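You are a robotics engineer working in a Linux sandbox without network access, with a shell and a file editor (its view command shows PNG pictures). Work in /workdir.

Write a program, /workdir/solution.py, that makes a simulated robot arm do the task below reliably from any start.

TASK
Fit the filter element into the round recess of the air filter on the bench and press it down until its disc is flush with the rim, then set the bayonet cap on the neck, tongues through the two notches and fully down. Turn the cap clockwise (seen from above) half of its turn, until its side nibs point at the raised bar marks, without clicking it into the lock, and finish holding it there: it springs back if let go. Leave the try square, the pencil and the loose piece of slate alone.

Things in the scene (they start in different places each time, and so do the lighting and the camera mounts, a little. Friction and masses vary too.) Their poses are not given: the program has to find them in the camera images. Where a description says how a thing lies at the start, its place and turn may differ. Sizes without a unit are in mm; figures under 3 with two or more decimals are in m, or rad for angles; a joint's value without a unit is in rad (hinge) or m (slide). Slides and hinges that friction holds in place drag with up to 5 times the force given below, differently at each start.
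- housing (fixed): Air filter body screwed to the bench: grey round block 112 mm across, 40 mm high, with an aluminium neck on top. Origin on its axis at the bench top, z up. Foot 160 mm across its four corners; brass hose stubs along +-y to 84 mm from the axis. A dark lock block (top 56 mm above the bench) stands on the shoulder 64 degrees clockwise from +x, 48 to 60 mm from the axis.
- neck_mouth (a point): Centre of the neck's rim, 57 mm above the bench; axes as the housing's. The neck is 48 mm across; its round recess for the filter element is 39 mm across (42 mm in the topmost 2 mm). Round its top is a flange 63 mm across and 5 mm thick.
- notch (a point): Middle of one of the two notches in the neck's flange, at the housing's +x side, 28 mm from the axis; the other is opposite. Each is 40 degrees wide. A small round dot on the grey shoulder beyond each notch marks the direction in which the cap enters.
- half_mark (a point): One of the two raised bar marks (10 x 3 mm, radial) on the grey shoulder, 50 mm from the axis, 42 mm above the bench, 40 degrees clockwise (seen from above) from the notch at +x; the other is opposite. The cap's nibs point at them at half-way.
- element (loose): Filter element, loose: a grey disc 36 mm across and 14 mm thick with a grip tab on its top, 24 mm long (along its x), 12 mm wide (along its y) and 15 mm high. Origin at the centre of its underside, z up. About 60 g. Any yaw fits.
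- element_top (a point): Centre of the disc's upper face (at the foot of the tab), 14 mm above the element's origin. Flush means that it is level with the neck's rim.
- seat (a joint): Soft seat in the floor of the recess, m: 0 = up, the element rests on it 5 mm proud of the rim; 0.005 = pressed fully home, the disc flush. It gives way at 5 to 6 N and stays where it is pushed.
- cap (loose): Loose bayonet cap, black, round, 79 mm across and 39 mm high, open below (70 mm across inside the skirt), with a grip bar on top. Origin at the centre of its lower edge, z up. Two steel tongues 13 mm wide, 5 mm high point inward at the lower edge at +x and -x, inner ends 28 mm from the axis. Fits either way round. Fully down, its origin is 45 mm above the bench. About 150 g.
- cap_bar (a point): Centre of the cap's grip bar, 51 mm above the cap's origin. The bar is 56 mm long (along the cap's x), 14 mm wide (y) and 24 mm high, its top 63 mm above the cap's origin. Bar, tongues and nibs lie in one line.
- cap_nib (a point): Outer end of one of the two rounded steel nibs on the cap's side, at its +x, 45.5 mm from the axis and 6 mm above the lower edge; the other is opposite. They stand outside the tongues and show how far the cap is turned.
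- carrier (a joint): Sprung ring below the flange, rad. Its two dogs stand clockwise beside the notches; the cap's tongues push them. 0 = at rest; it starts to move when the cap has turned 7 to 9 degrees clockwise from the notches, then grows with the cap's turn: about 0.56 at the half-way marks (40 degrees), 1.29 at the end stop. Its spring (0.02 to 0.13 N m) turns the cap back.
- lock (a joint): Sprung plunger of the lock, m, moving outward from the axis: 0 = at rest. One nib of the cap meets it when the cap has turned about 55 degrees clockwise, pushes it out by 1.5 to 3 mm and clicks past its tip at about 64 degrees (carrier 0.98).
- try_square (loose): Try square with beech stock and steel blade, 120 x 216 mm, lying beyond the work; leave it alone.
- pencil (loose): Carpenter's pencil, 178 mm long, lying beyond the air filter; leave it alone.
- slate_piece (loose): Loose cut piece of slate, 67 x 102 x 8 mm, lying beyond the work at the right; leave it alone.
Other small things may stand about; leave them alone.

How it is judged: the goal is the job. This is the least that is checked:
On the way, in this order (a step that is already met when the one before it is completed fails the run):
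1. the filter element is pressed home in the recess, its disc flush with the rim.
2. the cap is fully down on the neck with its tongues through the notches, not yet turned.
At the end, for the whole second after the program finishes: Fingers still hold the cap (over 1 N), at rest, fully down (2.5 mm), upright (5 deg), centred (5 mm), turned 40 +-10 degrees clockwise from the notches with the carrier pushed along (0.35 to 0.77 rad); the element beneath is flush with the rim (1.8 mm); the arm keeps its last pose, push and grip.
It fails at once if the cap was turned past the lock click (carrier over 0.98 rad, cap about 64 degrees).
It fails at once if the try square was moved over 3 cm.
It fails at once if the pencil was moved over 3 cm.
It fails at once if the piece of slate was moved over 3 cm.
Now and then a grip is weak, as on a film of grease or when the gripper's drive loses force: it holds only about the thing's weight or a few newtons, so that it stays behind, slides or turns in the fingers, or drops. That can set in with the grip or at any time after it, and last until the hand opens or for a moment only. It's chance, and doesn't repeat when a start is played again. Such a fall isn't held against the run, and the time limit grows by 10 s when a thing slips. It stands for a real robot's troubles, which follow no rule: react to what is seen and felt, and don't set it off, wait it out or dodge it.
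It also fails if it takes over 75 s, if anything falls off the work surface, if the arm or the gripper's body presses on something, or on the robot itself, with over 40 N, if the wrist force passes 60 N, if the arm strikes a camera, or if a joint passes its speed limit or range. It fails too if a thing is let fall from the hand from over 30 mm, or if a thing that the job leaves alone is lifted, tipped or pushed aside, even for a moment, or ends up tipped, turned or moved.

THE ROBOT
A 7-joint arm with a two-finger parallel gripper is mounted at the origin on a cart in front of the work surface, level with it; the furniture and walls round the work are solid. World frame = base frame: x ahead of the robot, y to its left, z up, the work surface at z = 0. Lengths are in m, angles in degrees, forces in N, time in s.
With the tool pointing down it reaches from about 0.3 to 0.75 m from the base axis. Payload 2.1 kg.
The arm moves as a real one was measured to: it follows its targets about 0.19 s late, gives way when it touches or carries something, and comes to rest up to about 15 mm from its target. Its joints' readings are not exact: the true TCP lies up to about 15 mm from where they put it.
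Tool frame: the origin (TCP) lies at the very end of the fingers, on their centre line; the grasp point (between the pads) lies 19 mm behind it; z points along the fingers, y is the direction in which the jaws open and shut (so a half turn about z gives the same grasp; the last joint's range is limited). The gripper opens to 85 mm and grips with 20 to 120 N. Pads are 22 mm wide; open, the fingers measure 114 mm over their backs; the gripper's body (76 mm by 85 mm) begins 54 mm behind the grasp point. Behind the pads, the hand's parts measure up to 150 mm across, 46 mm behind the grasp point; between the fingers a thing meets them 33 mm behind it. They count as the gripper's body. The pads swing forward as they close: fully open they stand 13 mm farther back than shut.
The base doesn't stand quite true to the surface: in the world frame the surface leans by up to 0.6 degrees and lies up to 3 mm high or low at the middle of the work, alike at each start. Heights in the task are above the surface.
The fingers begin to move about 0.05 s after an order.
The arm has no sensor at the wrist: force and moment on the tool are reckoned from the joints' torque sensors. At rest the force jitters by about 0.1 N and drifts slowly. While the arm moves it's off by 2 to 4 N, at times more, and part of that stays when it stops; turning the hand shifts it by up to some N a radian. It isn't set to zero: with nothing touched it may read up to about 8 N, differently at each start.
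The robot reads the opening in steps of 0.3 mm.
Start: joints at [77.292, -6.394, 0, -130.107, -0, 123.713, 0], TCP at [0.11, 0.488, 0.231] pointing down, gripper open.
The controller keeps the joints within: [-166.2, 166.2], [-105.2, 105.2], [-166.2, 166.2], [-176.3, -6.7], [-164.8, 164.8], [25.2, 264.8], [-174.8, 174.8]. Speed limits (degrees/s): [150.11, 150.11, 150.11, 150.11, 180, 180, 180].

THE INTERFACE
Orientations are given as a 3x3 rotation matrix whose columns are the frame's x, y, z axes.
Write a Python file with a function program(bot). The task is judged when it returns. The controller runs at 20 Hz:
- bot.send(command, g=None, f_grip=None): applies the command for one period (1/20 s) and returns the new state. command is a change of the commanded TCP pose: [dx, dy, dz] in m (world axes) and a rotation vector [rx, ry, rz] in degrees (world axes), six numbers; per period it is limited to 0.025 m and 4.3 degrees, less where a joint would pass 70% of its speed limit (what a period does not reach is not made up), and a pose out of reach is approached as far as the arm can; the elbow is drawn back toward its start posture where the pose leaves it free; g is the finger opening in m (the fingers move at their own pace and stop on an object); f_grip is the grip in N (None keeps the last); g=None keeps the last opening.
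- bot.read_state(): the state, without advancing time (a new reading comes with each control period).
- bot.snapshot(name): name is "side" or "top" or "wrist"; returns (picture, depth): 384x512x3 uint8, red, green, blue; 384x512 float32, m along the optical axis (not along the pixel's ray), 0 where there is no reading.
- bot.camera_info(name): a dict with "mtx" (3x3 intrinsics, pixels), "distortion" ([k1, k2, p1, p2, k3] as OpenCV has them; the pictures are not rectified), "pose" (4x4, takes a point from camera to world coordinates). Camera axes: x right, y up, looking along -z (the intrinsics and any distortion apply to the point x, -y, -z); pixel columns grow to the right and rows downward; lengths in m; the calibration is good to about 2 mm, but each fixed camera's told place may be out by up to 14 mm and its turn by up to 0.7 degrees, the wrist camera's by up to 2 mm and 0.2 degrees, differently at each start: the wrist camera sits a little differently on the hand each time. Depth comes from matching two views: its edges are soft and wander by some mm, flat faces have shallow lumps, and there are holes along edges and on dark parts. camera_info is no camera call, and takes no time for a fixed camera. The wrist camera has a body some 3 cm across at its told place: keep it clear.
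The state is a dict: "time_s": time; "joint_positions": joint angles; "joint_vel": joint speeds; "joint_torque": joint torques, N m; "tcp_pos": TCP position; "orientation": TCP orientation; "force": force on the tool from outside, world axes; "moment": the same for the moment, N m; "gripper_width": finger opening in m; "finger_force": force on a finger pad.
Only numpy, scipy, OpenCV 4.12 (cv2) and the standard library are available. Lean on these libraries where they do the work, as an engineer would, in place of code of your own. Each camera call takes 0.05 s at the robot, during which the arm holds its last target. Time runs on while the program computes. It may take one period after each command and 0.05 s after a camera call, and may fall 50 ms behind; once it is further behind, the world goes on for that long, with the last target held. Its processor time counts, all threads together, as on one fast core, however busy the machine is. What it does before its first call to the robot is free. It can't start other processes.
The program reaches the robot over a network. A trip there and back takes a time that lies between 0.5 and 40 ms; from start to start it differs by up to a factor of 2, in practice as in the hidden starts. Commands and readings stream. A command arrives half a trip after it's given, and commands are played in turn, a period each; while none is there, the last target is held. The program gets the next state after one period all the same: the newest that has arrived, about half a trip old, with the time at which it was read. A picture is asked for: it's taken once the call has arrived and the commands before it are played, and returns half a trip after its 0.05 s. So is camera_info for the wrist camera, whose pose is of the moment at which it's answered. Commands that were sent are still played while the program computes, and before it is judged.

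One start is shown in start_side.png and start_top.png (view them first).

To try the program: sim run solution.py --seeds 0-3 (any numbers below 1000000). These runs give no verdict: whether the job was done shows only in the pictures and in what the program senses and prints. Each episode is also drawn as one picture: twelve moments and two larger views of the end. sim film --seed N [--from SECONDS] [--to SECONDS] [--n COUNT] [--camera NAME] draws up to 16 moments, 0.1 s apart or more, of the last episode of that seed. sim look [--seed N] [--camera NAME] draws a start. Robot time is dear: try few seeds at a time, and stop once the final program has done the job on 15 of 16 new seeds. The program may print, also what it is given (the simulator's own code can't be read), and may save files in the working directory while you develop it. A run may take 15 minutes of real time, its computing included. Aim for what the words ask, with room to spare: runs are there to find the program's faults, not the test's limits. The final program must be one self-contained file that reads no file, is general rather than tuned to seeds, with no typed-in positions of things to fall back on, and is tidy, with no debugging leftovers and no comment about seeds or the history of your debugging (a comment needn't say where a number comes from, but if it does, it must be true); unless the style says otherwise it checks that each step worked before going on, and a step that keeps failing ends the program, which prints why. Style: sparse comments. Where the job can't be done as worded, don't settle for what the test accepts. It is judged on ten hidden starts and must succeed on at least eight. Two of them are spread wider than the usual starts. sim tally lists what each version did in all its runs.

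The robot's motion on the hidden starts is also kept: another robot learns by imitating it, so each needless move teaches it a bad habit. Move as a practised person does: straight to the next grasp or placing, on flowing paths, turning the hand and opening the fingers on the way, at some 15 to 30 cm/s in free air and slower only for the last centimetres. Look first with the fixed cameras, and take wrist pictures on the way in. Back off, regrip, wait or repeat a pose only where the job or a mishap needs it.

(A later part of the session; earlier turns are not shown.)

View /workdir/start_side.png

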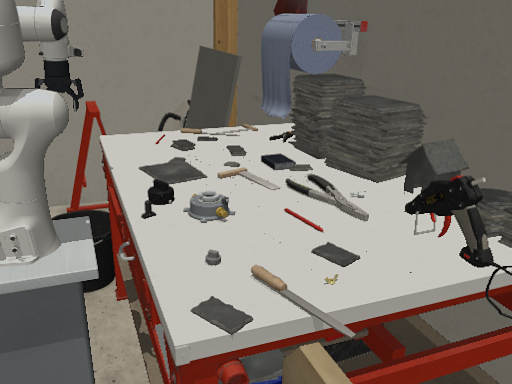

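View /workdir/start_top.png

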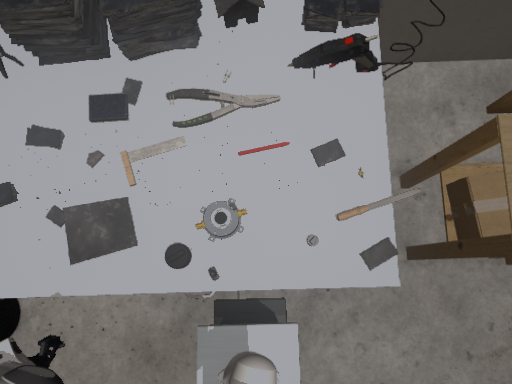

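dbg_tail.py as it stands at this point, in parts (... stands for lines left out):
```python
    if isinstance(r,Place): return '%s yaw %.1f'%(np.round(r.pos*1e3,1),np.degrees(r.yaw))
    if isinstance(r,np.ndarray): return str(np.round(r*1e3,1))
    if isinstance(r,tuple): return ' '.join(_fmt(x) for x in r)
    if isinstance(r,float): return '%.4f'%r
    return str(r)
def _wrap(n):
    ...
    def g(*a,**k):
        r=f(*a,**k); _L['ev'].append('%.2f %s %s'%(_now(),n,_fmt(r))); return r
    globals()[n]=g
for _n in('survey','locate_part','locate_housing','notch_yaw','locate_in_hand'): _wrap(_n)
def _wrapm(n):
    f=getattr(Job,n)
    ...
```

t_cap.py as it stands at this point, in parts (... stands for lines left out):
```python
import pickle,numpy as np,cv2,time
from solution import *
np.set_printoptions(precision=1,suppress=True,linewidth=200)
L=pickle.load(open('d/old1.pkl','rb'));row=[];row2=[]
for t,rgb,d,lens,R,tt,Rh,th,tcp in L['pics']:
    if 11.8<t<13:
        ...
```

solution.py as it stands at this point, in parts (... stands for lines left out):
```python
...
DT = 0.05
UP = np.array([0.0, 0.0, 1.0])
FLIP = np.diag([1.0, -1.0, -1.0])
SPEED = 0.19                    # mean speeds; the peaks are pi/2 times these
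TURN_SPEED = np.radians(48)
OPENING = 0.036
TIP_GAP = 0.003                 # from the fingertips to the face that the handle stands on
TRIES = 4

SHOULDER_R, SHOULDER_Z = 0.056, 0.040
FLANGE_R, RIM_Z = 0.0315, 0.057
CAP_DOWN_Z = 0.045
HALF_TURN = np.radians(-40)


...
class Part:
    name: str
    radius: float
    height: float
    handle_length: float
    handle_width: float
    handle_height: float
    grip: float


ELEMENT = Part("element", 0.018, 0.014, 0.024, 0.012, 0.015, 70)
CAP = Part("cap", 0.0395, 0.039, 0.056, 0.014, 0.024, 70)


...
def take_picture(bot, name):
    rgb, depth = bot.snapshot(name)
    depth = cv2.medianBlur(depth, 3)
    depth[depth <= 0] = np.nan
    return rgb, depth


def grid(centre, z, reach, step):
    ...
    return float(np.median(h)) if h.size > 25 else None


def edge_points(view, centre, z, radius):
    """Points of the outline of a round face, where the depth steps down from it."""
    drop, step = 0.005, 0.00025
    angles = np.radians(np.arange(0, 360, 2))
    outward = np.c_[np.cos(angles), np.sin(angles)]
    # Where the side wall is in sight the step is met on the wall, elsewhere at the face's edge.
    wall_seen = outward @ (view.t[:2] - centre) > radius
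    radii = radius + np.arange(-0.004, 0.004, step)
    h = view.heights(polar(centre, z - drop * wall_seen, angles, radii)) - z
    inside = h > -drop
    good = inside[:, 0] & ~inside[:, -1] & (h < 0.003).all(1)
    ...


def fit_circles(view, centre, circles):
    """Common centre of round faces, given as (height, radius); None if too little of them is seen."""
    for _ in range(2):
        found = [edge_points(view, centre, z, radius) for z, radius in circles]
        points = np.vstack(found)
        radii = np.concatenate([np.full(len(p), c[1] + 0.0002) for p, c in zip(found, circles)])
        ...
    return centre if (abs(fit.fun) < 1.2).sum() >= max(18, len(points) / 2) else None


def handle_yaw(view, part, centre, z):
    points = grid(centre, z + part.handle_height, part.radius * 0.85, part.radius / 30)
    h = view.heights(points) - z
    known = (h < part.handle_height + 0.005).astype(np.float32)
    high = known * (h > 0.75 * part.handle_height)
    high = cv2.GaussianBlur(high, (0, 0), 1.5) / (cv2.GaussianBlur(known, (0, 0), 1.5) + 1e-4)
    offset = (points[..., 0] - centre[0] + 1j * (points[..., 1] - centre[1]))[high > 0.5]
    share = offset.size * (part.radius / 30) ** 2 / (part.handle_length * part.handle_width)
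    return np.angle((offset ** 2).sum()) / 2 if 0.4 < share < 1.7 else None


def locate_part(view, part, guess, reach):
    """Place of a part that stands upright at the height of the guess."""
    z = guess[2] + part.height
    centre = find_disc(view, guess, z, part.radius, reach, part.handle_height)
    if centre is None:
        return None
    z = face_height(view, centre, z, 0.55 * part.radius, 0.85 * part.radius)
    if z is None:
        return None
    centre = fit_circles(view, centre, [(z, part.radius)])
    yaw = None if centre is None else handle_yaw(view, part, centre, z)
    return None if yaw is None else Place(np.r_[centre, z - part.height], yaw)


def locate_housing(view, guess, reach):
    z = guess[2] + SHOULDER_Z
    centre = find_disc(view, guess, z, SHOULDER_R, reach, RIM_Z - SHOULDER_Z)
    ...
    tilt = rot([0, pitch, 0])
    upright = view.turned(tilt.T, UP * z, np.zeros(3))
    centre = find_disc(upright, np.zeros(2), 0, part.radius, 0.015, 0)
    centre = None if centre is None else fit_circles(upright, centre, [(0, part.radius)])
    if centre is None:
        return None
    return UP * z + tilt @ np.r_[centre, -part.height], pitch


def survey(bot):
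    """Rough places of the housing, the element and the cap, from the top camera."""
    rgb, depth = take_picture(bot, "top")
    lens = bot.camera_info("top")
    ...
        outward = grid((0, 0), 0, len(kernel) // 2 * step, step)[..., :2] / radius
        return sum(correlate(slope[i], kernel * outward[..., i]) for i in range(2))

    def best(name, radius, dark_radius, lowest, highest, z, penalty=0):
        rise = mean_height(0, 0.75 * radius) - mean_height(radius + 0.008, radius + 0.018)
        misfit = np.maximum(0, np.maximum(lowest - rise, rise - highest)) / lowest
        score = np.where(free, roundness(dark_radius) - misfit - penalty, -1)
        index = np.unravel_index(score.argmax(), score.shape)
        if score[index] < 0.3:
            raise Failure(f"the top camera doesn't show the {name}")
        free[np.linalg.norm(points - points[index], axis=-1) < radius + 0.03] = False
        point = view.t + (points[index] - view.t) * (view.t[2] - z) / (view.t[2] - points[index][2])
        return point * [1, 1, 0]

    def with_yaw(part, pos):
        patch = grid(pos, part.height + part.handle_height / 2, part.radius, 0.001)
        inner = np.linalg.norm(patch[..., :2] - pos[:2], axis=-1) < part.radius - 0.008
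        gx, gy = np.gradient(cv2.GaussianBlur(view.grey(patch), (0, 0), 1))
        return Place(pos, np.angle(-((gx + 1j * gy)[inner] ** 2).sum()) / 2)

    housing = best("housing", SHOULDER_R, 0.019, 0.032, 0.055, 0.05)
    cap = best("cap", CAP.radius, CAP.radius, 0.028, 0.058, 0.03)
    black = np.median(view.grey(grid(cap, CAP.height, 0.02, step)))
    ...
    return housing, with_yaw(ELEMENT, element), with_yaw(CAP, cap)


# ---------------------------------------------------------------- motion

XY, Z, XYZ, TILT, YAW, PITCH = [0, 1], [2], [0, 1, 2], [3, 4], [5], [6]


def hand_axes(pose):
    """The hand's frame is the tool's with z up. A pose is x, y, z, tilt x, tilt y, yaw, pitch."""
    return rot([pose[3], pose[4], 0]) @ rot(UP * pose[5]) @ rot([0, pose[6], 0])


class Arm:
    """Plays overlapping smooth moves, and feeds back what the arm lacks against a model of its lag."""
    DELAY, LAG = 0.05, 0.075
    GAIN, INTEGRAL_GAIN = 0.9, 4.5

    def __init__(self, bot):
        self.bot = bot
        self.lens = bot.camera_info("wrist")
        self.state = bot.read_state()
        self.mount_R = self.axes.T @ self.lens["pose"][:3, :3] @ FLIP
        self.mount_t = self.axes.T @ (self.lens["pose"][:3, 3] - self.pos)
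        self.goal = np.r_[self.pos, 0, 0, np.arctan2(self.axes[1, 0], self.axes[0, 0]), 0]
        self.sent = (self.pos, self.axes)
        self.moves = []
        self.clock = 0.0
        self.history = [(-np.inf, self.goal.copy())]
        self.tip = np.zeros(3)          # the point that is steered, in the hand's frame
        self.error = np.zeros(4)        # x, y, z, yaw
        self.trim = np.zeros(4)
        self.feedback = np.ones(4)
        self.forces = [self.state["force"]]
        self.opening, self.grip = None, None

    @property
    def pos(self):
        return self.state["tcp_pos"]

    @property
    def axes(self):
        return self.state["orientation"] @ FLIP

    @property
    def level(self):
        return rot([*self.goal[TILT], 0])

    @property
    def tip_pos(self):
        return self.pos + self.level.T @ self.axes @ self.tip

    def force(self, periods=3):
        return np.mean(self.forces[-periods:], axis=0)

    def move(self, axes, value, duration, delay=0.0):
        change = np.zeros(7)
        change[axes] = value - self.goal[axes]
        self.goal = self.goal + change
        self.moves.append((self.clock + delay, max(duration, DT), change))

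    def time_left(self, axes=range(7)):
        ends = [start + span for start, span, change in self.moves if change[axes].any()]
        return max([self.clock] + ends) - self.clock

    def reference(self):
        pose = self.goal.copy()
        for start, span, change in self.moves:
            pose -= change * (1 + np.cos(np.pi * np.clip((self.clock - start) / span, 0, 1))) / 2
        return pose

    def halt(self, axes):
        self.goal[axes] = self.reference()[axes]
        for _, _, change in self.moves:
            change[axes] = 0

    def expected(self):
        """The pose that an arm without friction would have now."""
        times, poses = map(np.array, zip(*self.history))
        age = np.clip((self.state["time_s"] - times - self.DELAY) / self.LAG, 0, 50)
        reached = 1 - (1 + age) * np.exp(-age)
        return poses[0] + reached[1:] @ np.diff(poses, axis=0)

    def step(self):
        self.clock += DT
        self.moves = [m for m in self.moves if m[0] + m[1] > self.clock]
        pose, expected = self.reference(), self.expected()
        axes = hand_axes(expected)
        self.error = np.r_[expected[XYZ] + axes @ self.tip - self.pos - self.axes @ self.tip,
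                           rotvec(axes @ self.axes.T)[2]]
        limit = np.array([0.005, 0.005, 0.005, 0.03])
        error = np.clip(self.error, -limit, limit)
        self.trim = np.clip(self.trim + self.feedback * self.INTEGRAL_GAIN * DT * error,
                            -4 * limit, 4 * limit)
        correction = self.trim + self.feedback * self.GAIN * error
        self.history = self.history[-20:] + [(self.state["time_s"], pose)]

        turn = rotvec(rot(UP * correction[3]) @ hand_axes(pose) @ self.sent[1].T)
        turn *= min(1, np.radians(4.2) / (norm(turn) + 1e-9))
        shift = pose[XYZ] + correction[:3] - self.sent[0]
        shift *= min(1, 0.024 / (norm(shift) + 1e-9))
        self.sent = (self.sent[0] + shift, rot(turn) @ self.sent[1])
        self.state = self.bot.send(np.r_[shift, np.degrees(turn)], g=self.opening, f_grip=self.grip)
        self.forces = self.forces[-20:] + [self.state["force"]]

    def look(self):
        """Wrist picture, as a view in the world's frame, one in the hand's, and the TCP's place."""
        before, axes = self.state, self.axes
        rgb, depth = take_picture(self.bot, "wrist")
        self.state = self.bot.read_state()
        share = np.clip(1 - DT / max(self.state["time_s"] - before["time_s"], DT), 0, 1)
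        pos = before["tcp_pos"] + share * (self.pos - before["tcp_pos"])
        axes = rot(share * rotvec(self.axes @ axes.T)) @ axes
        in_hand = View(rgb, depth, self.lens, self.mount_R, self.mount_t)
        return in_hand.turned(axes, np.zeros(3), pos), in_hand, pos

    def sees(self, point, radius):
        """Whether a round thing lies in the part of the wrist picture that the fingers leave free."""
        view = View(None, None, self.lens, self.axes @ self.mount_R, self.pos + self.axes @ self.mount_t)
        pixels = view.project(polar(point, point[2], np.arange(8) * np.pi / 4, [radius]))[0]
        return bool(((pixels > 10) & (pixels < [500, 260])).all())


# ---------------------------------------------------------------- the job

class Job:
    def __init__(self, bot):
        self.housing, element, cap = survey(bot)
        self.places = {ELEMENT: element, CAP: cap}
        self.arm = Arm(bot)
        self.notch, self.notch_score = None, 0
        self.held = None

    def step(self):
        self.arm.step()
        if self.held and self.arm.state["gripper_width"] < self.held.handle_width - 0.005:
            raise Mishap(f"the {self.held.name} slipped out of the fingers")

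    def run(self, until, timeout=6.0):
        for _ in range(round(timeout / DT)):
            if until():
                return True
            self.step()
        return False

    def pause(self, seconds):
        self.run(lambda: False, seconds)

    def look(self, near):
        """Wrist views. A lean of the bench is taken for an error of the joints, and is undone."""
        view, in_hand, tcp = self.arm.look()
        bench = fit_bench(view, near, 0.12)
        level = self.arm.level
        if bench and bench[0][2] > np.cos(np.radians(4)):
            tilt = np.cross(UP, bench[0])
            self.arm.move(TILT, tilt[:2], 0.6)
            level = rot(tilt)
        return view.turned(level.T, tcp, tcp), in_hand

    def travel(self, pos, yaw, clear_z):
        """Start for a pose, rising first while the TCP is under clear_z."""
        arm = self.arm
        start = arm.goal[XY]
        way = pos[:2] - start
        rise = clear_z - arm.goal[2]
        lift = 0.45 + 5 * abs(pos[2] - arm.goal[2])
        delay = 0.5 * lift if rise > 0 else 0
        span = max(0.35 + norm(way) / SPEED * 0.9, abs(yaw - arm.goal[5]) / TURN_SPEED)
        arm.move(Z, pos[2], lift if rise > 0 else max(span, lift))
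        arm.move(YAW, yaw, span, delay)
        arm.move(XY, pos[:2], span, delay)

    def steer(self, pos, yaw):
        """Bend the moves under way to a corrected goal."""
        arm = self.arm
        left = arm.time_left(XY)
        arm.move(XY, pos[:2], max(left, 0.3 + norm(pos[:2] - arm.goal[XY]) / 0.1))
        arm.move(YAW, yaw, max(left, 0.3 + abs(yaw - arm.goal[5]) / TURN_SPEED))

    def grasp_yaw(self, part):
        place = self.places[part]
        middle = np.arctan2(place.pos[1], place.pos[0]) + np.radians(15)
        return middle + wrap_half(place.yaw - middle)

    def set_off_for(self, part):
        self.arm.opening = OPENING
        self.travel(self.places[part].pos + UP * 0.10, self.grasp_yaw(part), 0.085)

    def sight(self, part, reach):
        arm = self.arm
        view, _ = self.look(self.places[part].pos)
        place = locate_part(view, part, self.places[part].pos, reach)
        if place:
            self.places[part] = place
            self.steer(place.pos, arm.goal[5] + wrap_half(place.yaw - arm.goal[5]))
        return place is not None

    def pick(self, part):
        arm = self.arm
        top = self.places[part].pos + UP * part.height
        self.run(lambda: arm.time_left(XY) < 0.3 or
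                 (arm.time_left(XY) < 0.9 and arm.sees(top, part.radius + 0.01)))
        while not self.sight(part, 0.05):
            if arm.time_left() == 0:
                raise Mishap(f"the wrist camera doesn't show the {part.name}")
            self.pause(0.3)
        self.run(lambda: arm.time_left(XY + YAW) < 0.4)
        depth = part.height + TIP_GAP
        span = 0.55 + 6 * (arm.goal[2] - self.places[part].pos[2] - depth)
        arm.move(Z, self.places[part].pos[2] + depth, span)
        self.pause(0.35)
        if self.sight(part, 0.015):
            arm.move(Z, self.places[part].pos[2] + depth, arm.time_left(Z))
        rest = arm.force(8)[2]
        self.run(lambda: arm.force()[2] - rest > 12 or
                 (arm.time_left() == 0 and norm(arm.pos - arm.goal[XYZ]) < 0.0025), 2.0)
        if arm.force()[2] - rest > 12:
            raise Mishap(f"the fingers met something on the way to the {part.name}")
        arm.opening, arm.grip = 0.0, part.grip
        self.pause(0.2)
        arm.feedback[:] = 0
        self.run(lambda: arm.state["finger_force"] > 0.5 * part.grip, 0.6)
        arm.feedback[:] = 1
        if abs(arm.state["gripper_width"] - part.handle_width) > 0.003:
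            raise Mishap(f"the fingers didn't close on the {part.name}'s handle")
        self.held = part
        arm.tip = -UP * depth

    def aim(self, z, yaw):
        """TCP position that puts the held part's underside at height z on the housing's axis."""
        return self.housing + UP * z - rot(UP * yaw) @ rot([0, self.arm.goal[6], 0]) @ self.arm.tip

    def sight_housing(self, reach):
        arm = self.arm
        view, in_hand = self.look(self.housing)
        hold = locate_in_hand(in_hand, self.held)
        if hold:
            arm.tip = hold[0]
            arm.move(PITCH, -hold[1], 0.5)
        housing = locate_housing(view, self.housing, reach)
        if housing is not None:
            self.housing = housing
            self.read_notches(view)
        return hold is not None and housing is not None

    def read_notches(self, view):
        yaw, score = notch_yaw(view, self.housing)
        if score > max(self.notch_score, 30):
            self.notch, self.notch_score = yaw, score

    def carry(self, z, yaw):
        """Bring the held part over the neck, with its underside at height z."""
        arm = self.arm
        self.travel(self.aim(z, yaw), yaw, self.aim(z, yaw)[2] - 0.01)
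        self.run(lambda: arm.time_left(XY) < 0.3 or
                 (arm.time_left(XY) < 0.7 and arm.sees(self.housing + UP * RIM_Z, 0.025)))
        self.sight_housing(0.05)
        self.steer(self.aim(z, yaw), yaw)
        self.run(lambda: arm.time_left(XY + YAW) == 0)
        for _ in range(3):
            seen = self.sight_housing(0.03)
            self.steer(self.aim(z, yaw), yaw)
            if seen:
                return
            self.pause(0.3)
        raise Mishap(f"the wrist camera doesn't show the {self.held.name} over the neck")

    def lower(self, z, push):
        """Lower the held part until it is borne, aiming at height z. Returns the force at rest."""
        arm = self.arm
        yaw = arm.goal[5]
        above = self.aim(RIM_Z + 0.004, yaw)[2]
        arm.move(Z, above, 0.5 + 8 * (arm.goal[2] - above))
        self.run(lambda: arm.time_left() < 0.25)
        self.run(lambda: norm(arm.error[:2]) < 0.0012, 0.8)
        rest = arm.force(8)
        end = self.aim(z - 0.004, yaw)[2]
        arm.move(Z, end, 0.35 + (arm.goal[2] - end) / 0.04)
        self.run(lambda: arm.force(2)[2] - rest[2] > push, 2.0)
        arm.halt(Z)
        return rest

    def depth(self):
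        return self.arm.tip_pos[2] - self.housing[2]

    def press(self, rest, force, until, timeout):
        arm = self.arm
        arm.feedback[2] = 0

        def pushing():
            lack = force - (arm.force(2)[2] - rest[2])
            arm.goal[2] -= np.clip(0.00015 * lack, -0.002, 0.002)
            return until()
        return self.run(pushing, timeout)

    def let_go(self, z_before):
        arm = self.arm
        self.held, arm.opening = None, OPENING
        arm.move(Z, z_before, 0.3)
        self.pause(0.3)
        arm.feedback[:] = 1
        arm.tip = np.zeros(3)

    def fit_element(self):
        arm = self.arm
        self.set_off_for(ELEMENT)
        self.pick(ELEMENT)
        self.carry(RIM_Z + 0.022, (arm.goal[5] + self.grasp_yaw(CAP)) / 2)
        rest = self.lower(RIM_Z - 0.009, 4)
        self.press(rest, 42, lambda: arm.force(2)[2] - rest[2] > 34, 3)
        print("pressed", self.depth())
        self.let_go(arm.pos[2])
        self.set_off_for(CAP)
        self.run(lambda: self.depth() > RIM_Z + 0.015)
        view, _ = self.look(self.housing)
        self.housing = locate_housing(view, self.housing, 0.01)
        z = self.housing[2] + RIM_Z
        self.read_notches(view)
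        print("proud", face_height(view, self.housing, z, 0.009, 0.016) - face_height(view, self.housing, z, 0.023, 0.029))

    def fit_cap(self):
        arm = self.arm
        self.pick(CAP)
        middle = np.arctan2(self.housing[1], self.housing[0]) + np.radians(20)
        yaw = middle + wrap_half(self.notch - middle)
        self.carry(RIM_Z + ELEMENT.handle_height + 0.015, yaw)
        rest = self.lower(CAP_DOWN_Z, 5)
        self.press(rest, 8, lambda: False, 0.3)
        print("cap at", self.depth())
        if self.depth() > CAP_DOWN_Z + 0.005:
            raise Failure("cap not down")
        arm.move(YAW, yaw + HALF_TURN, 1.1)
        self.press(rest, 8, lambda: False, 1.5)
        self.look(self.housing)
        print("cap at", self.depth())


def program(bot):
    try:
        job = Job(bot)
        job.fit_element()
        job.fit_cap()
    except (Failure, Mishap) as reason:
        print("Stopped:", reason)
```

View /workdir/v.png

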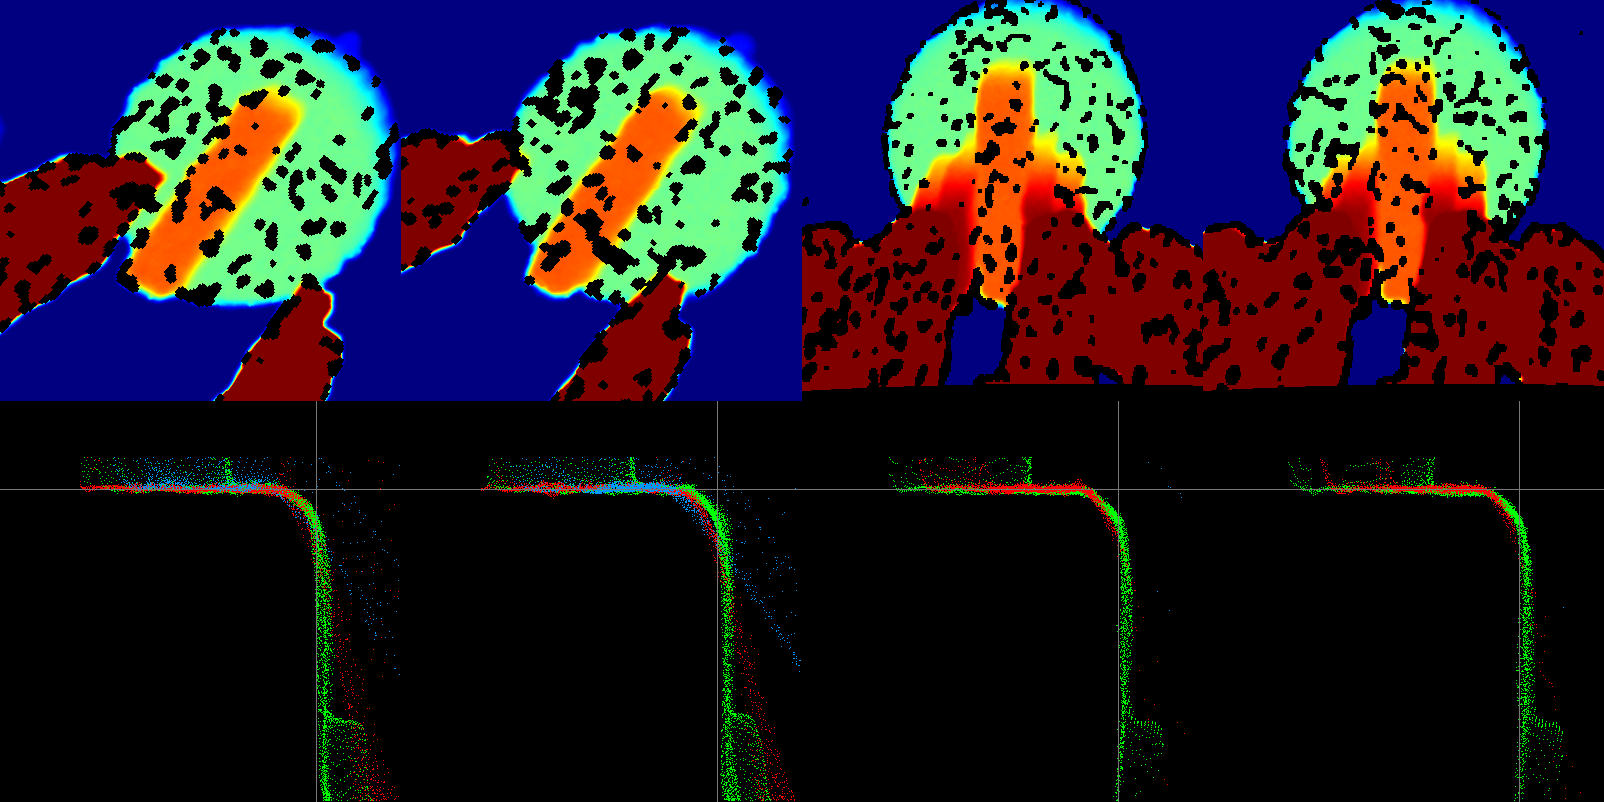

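```bash
cd /workdir; python3 - <<'E'
s=open('solution.py').read()
s=s[:s.index('# ---------------------------------------------------------------- motion')]
def rep(a,b):
    global s
    assert s.count(a)==1,a
    s=s.replace(a,b)
rep("""SPEED = 0.19                    # mean speeds; the peaks are pi/2 times these
TURN_SPEED = np.radians(48)
OPENING = 0.036
""","""SPEED = 0.18                    # mean speeds; the peaks are nearly twice these
TURN_SPEED = np.radians(40)
OPENING = 0.036
GRIP = 70
HOVER_Z = 0.10
""")
rep("CAP_DOWN_Z = 0.045\n","FLUSH_Z, CAP_DOWN_Z = 0.043, 0.045\n")
rep("    height: float\n    handle_length","    height: float\n    bevel: float\n    handle_length")
rep("    grip: float","    weight: float")
rep("0.014, 0.024, 0.012, 0.015, 70","0.014, 0.0, 0.024, 0.012, 0.015, 0.6")
rep("0.039, 0.056, 0.014, 0.024, 70","0.039, 0.004, 0.056, 0.014, 0.024, 1.5")
rep("""    depth[depth <= 0] = np.nan
    return rgb, depth
""","""    known = depth > 0
    weight = cv2.GaussianBlur(known.astype(np.float32), (0, 0), 2)
    filled = cv2.GaussianBlur(depth, (0, 0), 2) / np.where(weight > 0.1, weight, np.nan)
    return rgb, np.where(known, depth, filled)
""")
rep("def edge_points(view, centre, z, radius):","def edge_points(view, centre, z, radius, bevel=0.0):")
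rep("drop, step = 0.005, 0.00025","drop, step = 0.005 + 2 * bevel, 0.00025")
rep("polar(centre, z - drop * wall_seen, angles, radii)","polar(centre, z - np.where(wall_seen, drop, bevel), angles, radii)")
rep("given as (height, radius); None if too little of them is seen.","given as (height, radius[, bevel]); None if too little is seen.")
rep("edge_points(view, centre, z, radius) for z, radius in circles","edge_points(view, centre, *circle) for circle in circles")
rep("[(z, part.radius)]","[(z, part.radius, part.bevel)]")
rep("[(0, part.radius)]","[(0, part.radius, part.bevel)]")
rep("""    return UP * z + tilt @ np.r_[centre, -part.height], pitch""","""    return UP * z + tilt @ np.r_[centre, -part.height], pitch""")
a=s.index('def handle_yaw');b=s.index('def locate_part')
s=s[:a]+'''def handle_yaw(view, part, centre, z):
    """Direction of the handle on a face at height z; None if no handle stands there."""
    step = part.radius / 24
    points = grid(centre, z + part.handle_height, 0.8 * part.radius, step)
    h = (view.heights(points) - z) / part.handle_height
    hidden = cv2.dilate((~(h < 1.25)).astype(np.uint8), np.ones((5, 5))) > 0
    high = np.clip((h[~hidden] - 0.75) * 8, -1, 1)
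    angles = np.radians(np.arange(-90, 90, 1.5))
    offsets = points[~hidden][:, :2] - centre[:2]
    along = abs(offsets @ [np.cos(angles), np.sin(angles)])
    across = abs(offsets @ [-np.sin(angles), np.cos(angles)])
    inside = np.minimum(part.handle_length / 2 - along, part.handle_width / 2 + 0.0005 - across)
    score = high @ np.clip(0.5 + inside / 0.003, 0, 1) * step ** 2
    score /= part.handle_length * part.handle_width
    distinct = score.max() > 0.35 and np.ptp(score) > 0.35
    return angles[score.argmax()] if distinct else None


'''+s[b:]
rep('''def locate_housing(''','''def locate_in_recess(view, housing):
    """Place of the element if it lies in the recess."""
    z = housing[2] + RIM_Z
    disc, rim = face_height(view, housing, z + 0.002, 0.009, 0.016), face_height(view, housing, z, 0.023, 0.029)
    if disc is None or rim is None:
        return None
    yaw = handle_yaw(view, ELEMENT, housing, disc)
    return None if yaw is None else Place(housing + UP * (FLUSH_Z + disc - rim), yaw)


def locate_housing(''')
rep('''def survey(bot):
    """Rough places of the housing, the element and the cap, from the top camera."""''','''def survey(bot, housing=None):
    """Rough places of the housing and the parts from the top camera; a part not seen is None."""''')
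rep('''    def best(name, radius, dark_radius, lowest, highest, z, penalty=0):''','''    def claim(pos, radius):
        free[np.linalg.norm(points[..., :2] - pos[:2], axis=-1) < radius + 0.03] = False

    def best(radius, dark_radius, lowest, highest, z, penalty=0):''')
rep('''        if score[index] < 0.3:
            raise Failure(f"the top camera doesn't show the {name}")
        free[np.linalg.norm(points - points[index], axis=-1) < radius + 0.03] = False
''','''        if score[index] < 0.55:
            return None
        claim(points[index], radius)
''')
rep('''    def with_yaw(part, pos):
''','''    def with_yaw(part, pos):
        if pos is None:
            return None
''')
a=s.index('    housing = best("housing"')
s=s[:a]+'''    if housing is None:
        housing = best(SHOULDER_R, 0.019, 0.032, 0.055, 0.05)
    else:
        claim(housing, SHOULDER_R)
    cap = best(CAP.radius, CAP.radius, 0.028, 0.058, 0.03)
    black = 0 if cap is None else np.median(view.grey(grid(cap, CAP.height, 0.02, step)))
    shade = (correlate(grey, ring(0, 0.014, step)) - black) / (np.median(grey) - black)
    element = best(ELEMENT.radius, ELEMENT.radius, 0.010, 0.026, 0.012, 2 * np.maximum(0, 0.45 - shade))
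    return housing, {ELEMENT: with_yaw(ELEMENT, element), CAP: with_yaw(CAP, cap)}


'''
s+='''# ---------------------------------------------------------------- motion

XY, Z, XYZ, TILT, YAW, PITCH, PUSH = [0, 1], [2], [0, 1, 2], [3, 4], [5], [6], [7]

# The arm's links (a, d, alpha), and its impedance, friction and inertia as fitted to its motion.
LINKS = [(0, 0.333, 0), (0, 0, -90), (0, 0.316, 90), (0.0825, 0, 90), (-0.0825, 0.384, -90),
         (0, 0, 90), (0.088, 0, 90)]
FLANGE_OFFSET, TCP_OFFSET = 0.107, 0.28
JOINT_STIFFNESS = 0.79 * np.array([40, 30, 50, 25, 35, 25, 10])
FLANGE_STIFFNESS = np.repeat([390, 17.5], 3)
JOINT_DAMPING = 0.82 * np.array([4, 6, 5, 5, 3, 2, 1])
FLANGE_DAMPING = np.repeat([47, 2.8], 3)
FRICTION = np.array([0.23, 0.9, 0.35, 0.9, 0.8, 0.6, 0.35])
ELBOW_MASS, FLANGE_MASS, ROTOR_INERTIA = 6.5, 5.0, 0.067
DELAY = 0.125


def arm_model(joints):
    """The TCP's Jacobian, and the joint stiffness, damping and inertia matrices."""
    R, origin, axes, origins = np.eye(3), np.zeros(3), [], []
    for (a, d, alpha), angle in zip(LINKS, np.radians(joints)):
        origin = origin + R[:, 0] * a
        R = R @ rot([np.radians(alpha), 0, 0]) @ rot(UP * angle)
        origin = origin + R[:, 2] * d
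        axes.append(R[:, 2])
        origins.append(origin)

    def jacobian(point):
        return np.c_[np.cross(axes, point - np.array(origins)), axes].T

    flange = jacobian(origin + R[:, 2] * FLANGE_OFFSET)
    elbow = jacobian(origins[3])[:3] * (np.arange(7) < 3)
    return (jacobian(origin + R[:, 2] * TCP_OFFSET),
            np.diag(JOINT_STIFFNESS) + flange.T * FLANGE_STIFFNESS @ flange,
            np.diag(JOINT_DAMPING) + flange.T * FLANGE_DAMPING @ flange,
            ELBOW_MASS * elbow.T @ elbow + FLANGE_MASS * flange[:3].T @ flange[:3]
            + ROTOR_INERTIA * np.eye(7))


def hand_axes(pose):
    """The hand's frame is the tool's with z up."""
    return rot([*pose[TILT], 0]) @ rot(UP * pose[5]) @ rot([0, pose[6], 0])


def twist(start, end):
    return np.r_[end[XYZ] - start[XYZ], rotvec(hand_axes(end) @ hand_axes(start).T)]


class Arm:
    """Plays overlapping minimum-jerk moves, leading the soft arm by its model and by feedback.

    A pose is x, y, z, two tilts, yaw, the hand's pitch, and the downward push in N.
    """
    GAIN, INTEGRAL_GAIN, DAMPING_GAIN = 0.4, 2.5, 0.08

    def __init__(self, bot):
        self.bot = bot
        self.lens = bot.camera_info("wrist")
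        self.state = bot.read_state()
        self.mount_R = self.axes.T @ self.lens["pose"][:3, :3] @ FLIP
        self.mount_t = self.axes.T @ (self.lens["pose"][:3, 3] - self.pos)
        self.goal = np.r_[self.pos, 0, 0, np.arctan2(self.axes[1, 0], self.axes[0, 0]), 0, 0]
        self.moves = []
        self.sent = (self.pos, self.axes)
        self.tip = np.zeros(3)          # the point that is steered, in the hand's frame
        self.error = np.zeros(4)        # x, y, z, yaw
        self.trim = np.zeros(4)
        self.feedback = np.ones(4)
        self.slide = np.zeros(7)        # which way each joint last slid, -1 to 1
        self.forces = [self.state["force"]]
        self.opening = None

    @property
    def clock(self):
        return self.state["time_s"]

    @property
    def pos(self):
        return self.state["tcp_pos"]

    @property
    def axes(self):
        return self.state["orientation"] @ FLIP

    @property
    def level(self):
        return rot([*self.goal[TILT], 0])

    @property
    def tip_pos(self):
        return self.pos + self.level.T @ self.axes @ self.tip

    def lift_force(self, periods=2):
        return np.mean(self.forces[-periods:], axis=0)[2]

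    def move(self, axes, value, duration, delay=0.0, bow=(0, 0)):
        change = np.zeros(8)
        change[axes] = value - self.goal[axes]
        self.goal = self.goal + change
        self.moves.append((self.clock + delay, max(duration, DT), change, np.r_[bow, np.zeros(6)]))

    def time_left(self, axes=slice(None)):
        ends = [start + span for start, span, change, _ in self.moves if change[axes].any()]
        return max([self.clock] + ends) - self.clock

    def reference(self, ahead=0.0):
        pose = self.goal.copy()
        for start, span, change, bow in self.moves:
            u = min(max((self.clock + ahead - start) / span, 0), 1)
            done = u ** 3 * (10 - 15 * u + 6 * u * u)
            pose += (1 - done) * (4 * done * bow - change)
        return pose

    def halt(self, axes, pose):
        """Drop the moves of some axes, and stay at the pose given."""
        self.goal[axes] = pose[axes]
        for _, _, change, bow in self.moves:
            change[axes] = bow[axes] = 0

    def brake(self):
        pose, ahead = self.reference(), self.reference(DT)
        self.halt(XYZ + YAW, pose)
        # The second half of a move that is now at its top speed, which is 15/8 of its mean.
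        span = 0.7
        change = np.zeros(8)
        change[XYZ + YAW] = (ahead - pose)[XYZ + YAW] / DT * span * 8 / 15
        self.goal += change / 2
        self.moves.append((self.clock - span / 2, span, change, np.zeros(8)))

    def lead(self):
        """How far the target must be ahead of the arm to drive it along the reference."""
        before, now, after = (self.reference(t) for t in (-DT, 0, DT))
        J, stiffness, damping, inertia = arm_model(self.state["joint_positions"])
        last, coming = (np.linalg.pinv(J) @ np.c_[twist(before, now), twist(now, after)]).T / DT
        speed = (last + coming) / 2
        self.slide = np.clip(self.slide + speed * DT / 0.001, -1, 1)
        torque = inertia @ (coming - last) / DT + damping @ speed + FRICTION * self.slide - J[2] * now[7]
        return J @ np.linalg.solve(stiffness, torque)

    def step(self):
        self.moves = [m for m in self.moves if m[0] + m[1] > self.clock - 2 * DELAY]
        pose, due = self.reference(), self.reference(-DELAY)
        axes = hand_axes(due)
        limit = np.array([0.005, 0.005, 0.005, 0.02])
        previous = np.clip(self.error, -limit, limit)
        self.error = np.r_[due[XYZ] + axes @ self.tip - self.pos - self.axes @ self.tip,
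                           rotvec(axes @ self.axes.T)[2]]
        error = np.clip(self.error, -limit, limit)
        self.trim = np.clip(self.trim + self.feedback * self.INTEGRAL_GAIN * DT * error, -3 * limit, 3 * limit)
        correction = self.trim + self.feedback * (self.GAIN * error + self.DAMPING_GAIN * (error - previous) / DT)
        offset = self.lead()
        offset[[0, 1, 2, 5]] += correction

        turn = rotvec(rot(offset[3:]) @ hand_axes(pose) @ self.sent[1].T)
        turn *= min(1, np.radians(4.2) / (norm(turn) + 1e-9))
        shift = pose[XYZ] + offset[:3] - self.sent[0]
        shift *= min(1, 0.024 / (norm(shift) + 1e-9))
        self.sent = (self.sent[0] + shift, rot(turn) @ self.sent[1])
        self.state = self.bot.send(np.r_[shift, np.degrees(turn)], g=self.opening, f_grip=GRIP)
        self.forces = self.forces[-20:] + [self.state["force"]]

    def look(self):
        """Wrist picture, as a view in the world's frame and one in the hand's, and the TCP's place."""
        before, axes = self.state, self.axes
        rgb, depth = take_picture(self.bot, "wrist")
        self.state = self.bot.read_state()
        # The picture is one period older than the state that follows it.
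        share = 1 - DT / max(self.clock - before["time_s"], DT)
        pos = before["tcp_pos"] + share * (self.pos - before["tcp_pos"])
        axes = rot(share * rotvec(self.axes @ axes.T)) @ axes
        in_hand = View(rgb, depth, self.lens, self.mount_R, self.mount_t)
        return in_hand.turned(axes, np.zeros(3), pos), in_hand, pos

    def sees(self, point, radius):
        """Whether a round thing lies in the part of the wrist picture that the fingers leave free."""
        view = View(None, None, self.lens, self.axes @ self.mount_R, self.pos + self.axes @ self.mount_t)
        pixels = view.project(polar(point, point[2], np.arange(8) * np.pi / 4, [radius]))[0]
        return bool(((pixels > 10) & (pixels < [500, 260])).all())


# ---------------------------------------------------------------- the job

class Job:
    def __init__(self, bot):
        self.bot = bot
        self.housing, self.places = survey(bot)
        if self.housing is None or None in self.places.values():
            raise Failure("the top camera doesn't show the housing, the element and the cap")
        self.arm = Arm(bot)
        self.home = self.arm.goal.copy()
        self.notch, self.notch_score = None, 30
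        self.anchored = False           # whether the wrist camera has corrected the top camera yet
        self.held = None
        self.grip_width = 0.0
        self.rest_force = 0.0

    # -- waiting and sensing

    def run(self, until, timeout=8.0):
        end = self.arm.clock + timeout
        while not until():
            if self.arm.clock > end - DT / 2:
                return False
            self.arm.step()
            if self.held and self.arm.state["gripper_width"] < self.held.handle_width / 2:
                part, self.held = self.held, None
                self.places[part].pos = self.arm.pos * [1, 1, 0]
                raise Mishap(f"the {part.name} slipped out of the fingers")
        return True

    def pause(self, seconds):
        self.run(lambda: False, seconds)

    def arrive(self, early=0.0, axes=slice(None)):
        self.run(lambda: self.arm.time_left(axes) <= early)

    def load(self):
        return self.arm.lift_force() - self.rest_force

    def depth(self):
        """Height of the steered point over the housing's foot."""
        return self.arm.tip_pos[2] - self.housing[2]

    def on_neck(self, part):
        offset = self.places[part].pos - self.housing
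        return norm(offset[:2]) < 0.008 and 0.035 < offset[2] < RIM_Z - 0.005

    def grip_firm(self):
        state = self.arm.state
        return state["finger_force"] > GRIP / 2 and state["gripper_width"] < self.held.handle_width + 0.001

    def look(self, near):
        """Wrist views. A lean of the bench is taken for an error of the joints, and is undone."""
        view, in_hand, tcp = self.arm.look()
        bench = fit_bench(view, near, 0.12)
        if bench and bench[0][2] > np.cos(np.radians(4)) and not self.arm.goal[7] > 2:
            self.arm.move(TILT, np.cross(UP, bench[0])[:2], 0.7)
        return view.turned(self.arm.level.T, tcp, tcp), in_hand

    def update_housing(self, view, reach):
        housing = locate_housing(view, self.housing, reach)
        if housing is None:
            return False
        self.housing = housing
        yaw, score = notch_yaw(view, housing)
        if score > self.notch_score:
            self.notch, self.notch_score = yaw, score
        return True

    # -- free motion

    def travel(self, pos, yaw):
        """Set off for a pose: upward first if it is higher, and round the arm's own base."""
        arm = self.arm
        start, way, rise = arm.goal[XY], pos[:2] - arm.goal[XY], pos[2] - arm.goal[2]
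        middle = start + way / 2
        bow = middle / norm(middle) * max(0, min(0.37, norm(pos[:2])) - norm(middle))
        span = max(0.45 + 0.85 * norm(way) / SPEED, 0.2 + abs(yaw - arm.goal[5]) / TURN_SPEED)
        lift = 0.5 + 4.5 * abs(rise)
        delay = 0.3 * lift if rise > 0 else 0
        arm.move(Z, pos[2], lift if rise > 0 else max(span, lift))
        arm.move(YAW, yaw, span, delay)
        arm.move(XY, pos[:2], span, delay, bow)

    def steer(self, pos, yaw):
        """Bend the moves under way to a corrected goal."""
        arm = self.arm
        left = arm.time_left(XY)
        arm.move(XY, pos[:2], max(left, 0.35 + norm(pos[:2] - arm.goal[XY]) / 0.08))
        arm.move(YAW, yaw, max(left, 0.35 + abs(yaw - arm.goal[5]) / TURN_SPEED))

    def hand_yaw(self, pos, direction):
        """The hand's yaw along a direction that leaves the last joint most room."""
        middle = np.arctan2(pos[1], pos[0]) + np.radians(15)
        return middle + wrap_half(direction - middle)

    def set_off_for(self, part):
        place = self.places[part]
        self.arm.opening = OPENING
        z = max(HOVER_Z, place.pos[2] + part.height + part.handle_height + 0.035)
        self.travel(np.r_[place.pos[:2], z], self.hand_yaw(place.pos, place.yaw))

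    # -- picking up

    def sight(self, part, reach):
        arm, guess = self.arm, self.places[part].pos
        view, _ = self.look(guess)
        if part is ELEMENT and self.on_neck(part):
            place = locate_in_recess(view, self.housing) if self.update_housing(view, reach) else None
        else:
            place = locate_part(view, part, guess, reach)
        if place is None:
            return False
        if not self.anchored:
            self.housing = self.housing + place.pos - guess
            self.places[CAP].pos += place.pos - guess
            self.anchored = True
        self.places[part] = place
        self.steer(place.pos, arm.goal[5] + wrap_half(place.yaw - arm.goal[5]))
        return True

    def pick(self, part):
        """Finish the approach that set_off_for began, and grip the handle."""
        arm = self.arm
        top = self.places[part].pos + UP * part.height
        self.run(lambda: arm.time_left(XY) < 0.4 or (arm.time_left(XY) < 0.8 and arm.sees(top, part.radius)))
        while not self.sight(part, 0.05):
            if arm.time_left(XYZ) == 0:
                raise Mishap(f"the wrist camera doesn't show the {part.name}")
            self.pause(0.25)
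        self.arrive(0.5, XY + YAW)
        z = self.places[part].pos[2] + part.height + TIP_GAP
        arm.move(Z, z, 0.75 + 6 * (arm.goal[2] - z))
        self.pause(0.45)
        if self.sight(part, 0.015):
            arm.move(Z, self.places[part].pos[2] + part.height + TIP_GAP, arm.time_left(Z))
        self.rest_force = arm.lift_force(8)
        self.run(lambda: self.load() > 12 or
                 (arm.time_left(XYZ) < 0.1 and norm(arm.pos - arm.goal[XYZ]) < 0.004), 2.0)
        if self.load() > 12:
            raise Mishap(f"the fingers met something on the way to the {part.name}")
        self.close_on(part)
        arm.tip = -UP * (part.height + TIP_GAP)

    def close_on(self, part):
        arm = self.arm
        for _ in range(2):
            arm.opening = 0.0
            self.run(lambda: arm.state["finger_force"] > 0.8 * GRIP, 0.7)
            if arm.state["gripper_width"] < part.handle_width / 2:
                break
            self.held = part
            if self.grip_firm():
                return
            print(f"The grip on the {part.name} is weak; gripping again.")
            self.open()
        raise Mishap(f"the fingers got no firm grip on the {part.name}")

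    def open(self):
        self.held, self.arm.opening = None, OPENING
        self.run(lambda: self.arm.state["gripper_width"] > 0.75 * OPENING, 0.6)

    # -- placing

    def aim(self, z, yaw):
        """TCP position that puts the held part's underside at height z on the housing's axis."""
        return self.housing + UP * z - rot(UP * yaw) @ rot([0, self.arm.goal[6], 0]) @ self.arm.tip

    def carry(self, z, yaw):
        """Bring the held part over the neck, with its underside at height z."""
        arm = self.arm

        def correct(reach):
            view, in_hand = self.look(self.housing)
            hold = locate_in_hand(in_hand, self.held)
            if hold:
                arm.tip = hold[0]
                arm.move(PITCH, -hold[1], 0.4 + abs(arm.goal[6] + hold[1]) / TURN_SPEED)
            seen = self.update_housing(view, reach)
            self.steer(self.aim(z, yaw), yaw)
            arm.move(Z, self.aim(z, yaw)[2], 0.5)
            return seen and hold is not None

        arm.move(PUSH, -self.held.weight, 0.2)
        self.travel(self.aim(z, yaw), yaw)
        self.arrive(0.55, XY)
        correct(0.05)
        for _ in range(3):
            self.pause(0.2)
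            self.arrive(0.05, XY + YAW + PITCH)
            if correct(0.03):
                return
        raise Mishap(f"the wrist camera doesn't show the {self.held.name} over the neck")

    def lower(self, z):
        """Lower the held part through the rim's level until it is borne, which should be at height z."""
        arm = self.arm
        above = self.aim(RIM_Z + 0.004, arm.goal[5])[2]
        if arm.goal[2] > above:
            arm.move(Z, above, 0.55 + 8 * (arm.goal[2] - above))
            self.arrive(0.4, Z)
            self.arrive(0.1, XY)
            self.run(lambda: norm(arm.error[:2]) < 0.0015, 0.8)
        self.touch_down(self.aim(z, arm.goal[5])[2])

    def touch_down(self, z):
        arm = self.arm
        self.rest_force = arm.lift_force(8)
        arm.move(Z, z - 0.003, 0.45 + abs(arm.goal[2] - z) / 0.04)
        self.run(lambda: self.load() > 5 or arm.time_left(Z) == 0)
        arm.halt(Z, arm.reference())
        arm.feedback[XYZ] = 0

    def press(self, force, until, timeout):
        """Push down with a force, following the part as it gives way."""
        arm = self.arm

        def push():
            arm.goal[7] = min(arm.goal[7] + np.clip(0.15 * (force - self.load()), -2, 2), 1.5 * force + 10)
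            return until()
        return self.run(push, timeout)

    def ease_off(self):
        arm = self.arm
        arm.move(Z, arm.pos[2], 0.25)
        arm.move(PUSH, 0, 0.25)
        self.pause(0.25)

    def let_go(self):
        arm = self.arm
        self.ease_off()
        self.open()
        self.steer_tcp()

    def steer_tcp(self):
        arm = self.arm
        arm.tip = np.zeros(3)
        arm.feedback[:] = 1
        arm.move(PITCH, 0, 1.0, 0.3)

    def insert(self, hover_z, seat_z, yaw):
        """Carry the held part to the neck and let it down past the rim."""
        arm = self.arm
        for nudge in (0, 1, -1):
            self.carry(hover_z, yaw + nudge * np.radians(4) * (self.held is CAP))
            self.lower(seat_z)
            if self.press(10, lambda: self.depth() < RIM_Z - 0.007, 0.8):
                return
            print(f"The {self.held.name} caught on the neck; lifting it to aim again.")
            self.ease_off()
            arm.feedback[:] = 1
        raise Mishap(f"the {self.held.name} keeps catching on the neck")

    # -- the two stages

    def fit_element(self, force):
        arm = self.arm
        self.pick(ELEMENT)
        if self.on_neck(ELEMENT):
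            self.touch_down(arm.goal[2] + 0.002)
        else:
            cap = self.places[CAP]
            self.insert(RIM_Z + 0.02, FLUSH_Z + 0.005, (arm.goal[5] + self.hand_yaw(cap.pos, cap.yaw)) / 2)
        self.press(44, lambda: self.load() > (force if self.depth() < FLUSH_Z + 0.0015 else 36), 3)
        self.places[ELEMENT] = Place(self.housing + UP * FLUSH_Z, arm.goal[5])
        self.let_go()
        self.set_off_for(CAP)
        self.run(lambda: self.depth() > RIM_Z + 0.016, 1.5)
        view, _ = self.look(self.housing)
        self.update_housing(view, 0.015)
        place = locate_in_recess(view, self.housing)
        if place is None:
            raise Mishap("the element isn't seen in the recess")
        proud = place.pos[2] - self.housing[2] - FLUSH_Z
        if proud > 0.001:
            raise Mishap(f"the element stands {1000 * proud:.1f} mm proud")
        if self.notch is None:
            raise Mishap("the notches weren't seen")
        print(f"Element pressed home, {1000 * proud:+.1f} mm from the rim.")

    def fit_cap(self):
        arm = self.arm
        self.pick(CAP)
        if self.on_neck(CAP):
            entry = arm.goal[5] + wrap_half(self.notch - arm.goal[5])
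            self.touch_down(arm.goal[2] + 0.002)
        else:
            entry = self.hand_yaw(self.housing, self.notch)
            self.insert(RIM_Z + ELEMENT.handle_height + 0.015, CAP_DOWN_Z, entry)
        if not self.press(8, lambda: self.depth() < CAP_DOWN_Z + 0.002 and self.load() > 4, 1.5):
            raise Mishap("the cap won't go fully down")
        self.places[CAP] = Place(self.housing + UP * CAP_DOWN_Z, self.notch)
        arm.feedback[XY] = 1
        for _ in range(TRIES):
            arm.move(YAW, entry + HALF_TURN, 1.2)
            self.press(7, lambda: arm.time_left(YAW) == 0, 2)
            self.pause(0.15)
            if self.cap_half_turned(entry):
                return
            print("The cap isn't held firmly at the marks; turning back to grip it again.")
            arm.move(YAW, entry + HALF_TURN / 5, 1.0)
            self.arrive()
            self.ease_off()
            self.open()
            arm.move(Z, self.housing[2] + CAP_DOWN_Z + CAP.height + TIP_GAP, 0.3)
            self.arrive()
            self.close_on(CAP)
        raise Failure("the cap can't be held at the marks")

    def cap_half_turned(self, entry):
        arm = self.arm
        view, in_hand = self.look(self.housing)
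        hold = locate_in_hand(in_hand, CAP)
        if hold:
            arm.tip = hold[0]
        self.update_housing(view, 0.01)
        axes = arm.level.T @ arm.axes
        turn = wrap_half(np.arctan2(axes[1, 0], axes[0, 0]) - entry)
        gap = self.depth() - CAP_DOWN_Z
        print(f"Cap turned {-np.degrees(turn):.1f} degrees, {1000 * gap:+.1f} mm from fully down.")
        return self.grip_firm() and abs(turn - HALF_TURN) < np.radians(4) and gap < 0.002

    # -- recovery

    def put_down(self, part):
        """Set a badly held part back where it was picked up."""
        arm, spot = self.arm, self.places[part].pos
        self.travel(np.r_[spot[:2], RIM_Z + 0.03 - arm.tip[2]], arm.goal[5])
        self.arrive(0.3)
        arm.move(Z, spot[2] + 0.02 - arm.tip[2], 0.9)
        self.arrive(0.3)
        self.touch_down(spot[2] - arm.tip[2] - 0.003)

    def find_again(self, part):
        """Look for a part near its last known place, then over the whole bench."""
        arm, near = self.arm, self.places[part].pos
        self.travel(np.r_[near[:2], 0.17], arm.goal[5])
        self.arrive()
        view, _ = self.look(near)
        place = locate_part(view, part, np.r_[near[:2], self.housing[2]], 0.12)
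        if place is None and norm((near - self.housing)[:2]) < 0.13 and self.update_housing(view, 0.03):
            place = locate_in_recess(view, self.housing) if part is ELEMENT else None
            for z in (CAP_DOWN_Z, RIM_Z, RIM_Z + ELEMENT.handle_height):
                place = place or locate_part(view, part, self.housing + UP * z, 0.06)
        if place is None:
            self.travel(self.home[XYZ], self.home[5])
            self.arrive()
            place = survey(self.bot, self.housing)[1][part]
        if place is None:
            raise Failure(f"the {part.name} isn't seen standing upright anywhere")
        self.places[part] = place

    def recover(self, part):
        arm = self.arm
        arm.brake()
        if not arm.feedback.all():
            self.ease_off()
            arm.feedback[:] = 1
        try:
            if self.held and not self.on_neck(part):
                self.put_down(part)
        except Mishap as mishap:
            print(f"Mishap: {mishap}.")
            arm.brake()
        self.let_go()
        self.find_again(part)
        self.set_off_for(part)

    def persist(self, part, stage):
        for attempt in range(TRIES):
            try:
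                return stage(attempt)
            except Mishap as mishap:
                print(f"Mishap: {mishap}.")
            if attempt < TRIES - 1:
                self.recover(part)
        raise Failure(f"the {part.name} wasn't fitted in {TRIES} tries")

    def do(self):
        self.set_off_for(ELEMENT)
        self.persist(ELEMENT, lambda attempt: self.fit_element(36 if attempt else 22))
        self.persist(CAP, lambda attempt: self.fit_cap())


def program(bot):
    try:
        Job(bot).do()
    except Failure as reason:
        print(f"Stopped: {reason}.")
'''
open('solution.py','w').write(s)
d=open('dbg_tail.py').read()
d=d.replace("'load',","'load','arrive','on_neck','grip_firm','update_housing','hand_yaw','steer_tcp','persist','do','ease_off','open','press',").replace("'locate_in_hand')","'locate_in_hand','locate_in_recess')").replace("    if isinstance(r,float)","    if isinstance(r,dict): return ' '.join(_fmt(x) for x in r.values())\n    if isinstance(r,float)")
open('dbg_tail.py','w').write(d)
E
cat > t_cap.py <<'E'
import pickle,numpy as np,cv2,time
from solution import *
np.set_printoptions(precision=1,suppress=True)
L=pickle.load(open('d/old1.pkl','rb'))
class B:
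    def snapshot(s,n):return rgb,np.nan_to_num(d)
for t,rgb,d,lens,R,tt,Rh,th,tcp in L['pics']:
    t0=time.process_time();d=take_picture(B(),'')[1]
    if 11<t<13 or t<3:
        part=CAP if t>3 else ELEMENT
        v=View(rgb,d,lens,R,tt);g=np.array([.494,-.215,0] if t>3 else [.435,.294,0]);b=fit_bench(v,g,.12);v=v.turned(rot(np.cross(b[0],UP)),tcp,tcp);p=locate_part(v,part,g,.05)
        print(t,p and (p.pos*1e3,np.degrees(p.yaw)),time.process_time()-t0)
    elif t>15 or t<8:
        part=CAP if t>8 else ELEMENT
        v=View(rgb,d,lens,Rh,th);p=locate_in_hand(v,part);print(t,p and (p[0]*1e3,p[1]),time.process_time()-t0);p=p and Place(*p)
    else:continue
    if p:
        e=edge_points(v,p.pos[:2],p.pos[2]+part.height,part.radius,part.bevel)-p.pos[:2];a=np.degrees(np.arctan2(e[:,1],e[:,0]))%360;print('   ',len(e),np.array([np.median(np.hypot(*e[(a//45)==i].T)) for i in range(8)])*1e3)
E
OMP_NUM_THREADS=1 python3 t_cap.py 2>&1 | grep -v -e Warn -e ret\ = -e return
```

```text
2.1167 (array([434.1, 296.9,   1.1]), np.float64(16.5)) 0.03291318700000001
    144 [18.1 18.1 17.9 18.3 18.1 18.  17.6 18.1]
2.5417 (array([434.3, 296.4,   1.7]), np.float64(18.0)) 0.02324256299999994
    147 [17.5 17.6 17.9 17.9 17.9 18.1 17.1 17.4]
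6.7667 (array([  1.4,  -0.5, -17.7]), 0.0) 0.012991928000000041
    77 [ nan  nan 18.1 18.4 18.1 17.9  nan  nan]
7.1917 (array([  1.4,  -0.4, -17.8]), 0.0) 0.013796955999999971
    77 [ nan  nan 18.1 18.4 18.1 17.9  nan  nan]
11.5083 None 0.017263407000000064
11.8917 (array([ 493.1, -215.9,    6.4]), np.float64(-37.5)) 0.017653071999999992
    131 [39.4 39.6 39.6 39.6 39.6 39.1 39.9 39.4]
12.375 (array([ 492.6, -216. ,    5.8]), np.float64(-34.5)) 0.018489571000000038
    134 [39.3 39.6 39.6 39.6 39.6 39.3 39.5 39.5]
15.2583 (array([ -1.4,  -0.2, -42.6]), 0.0) 0.01257579200000003
    125 [39.1 38.9 39.6 39.6 39.6 39.  39.6  nan]
15.9917 (array([ -1.3,  -0.2, -42.6]), 0.0) 0.012656223999999994
    119 [ nan 38.6 39.5 39.9 39.6 39.1 39.4  nan]
19.675 (array([ -1.3,  -0.2, -42.5]), 0.0) 0.012580392999999912
    127 [ nan 38.9 39.6 39.6 39.6 39.1 39.4  nan]
```

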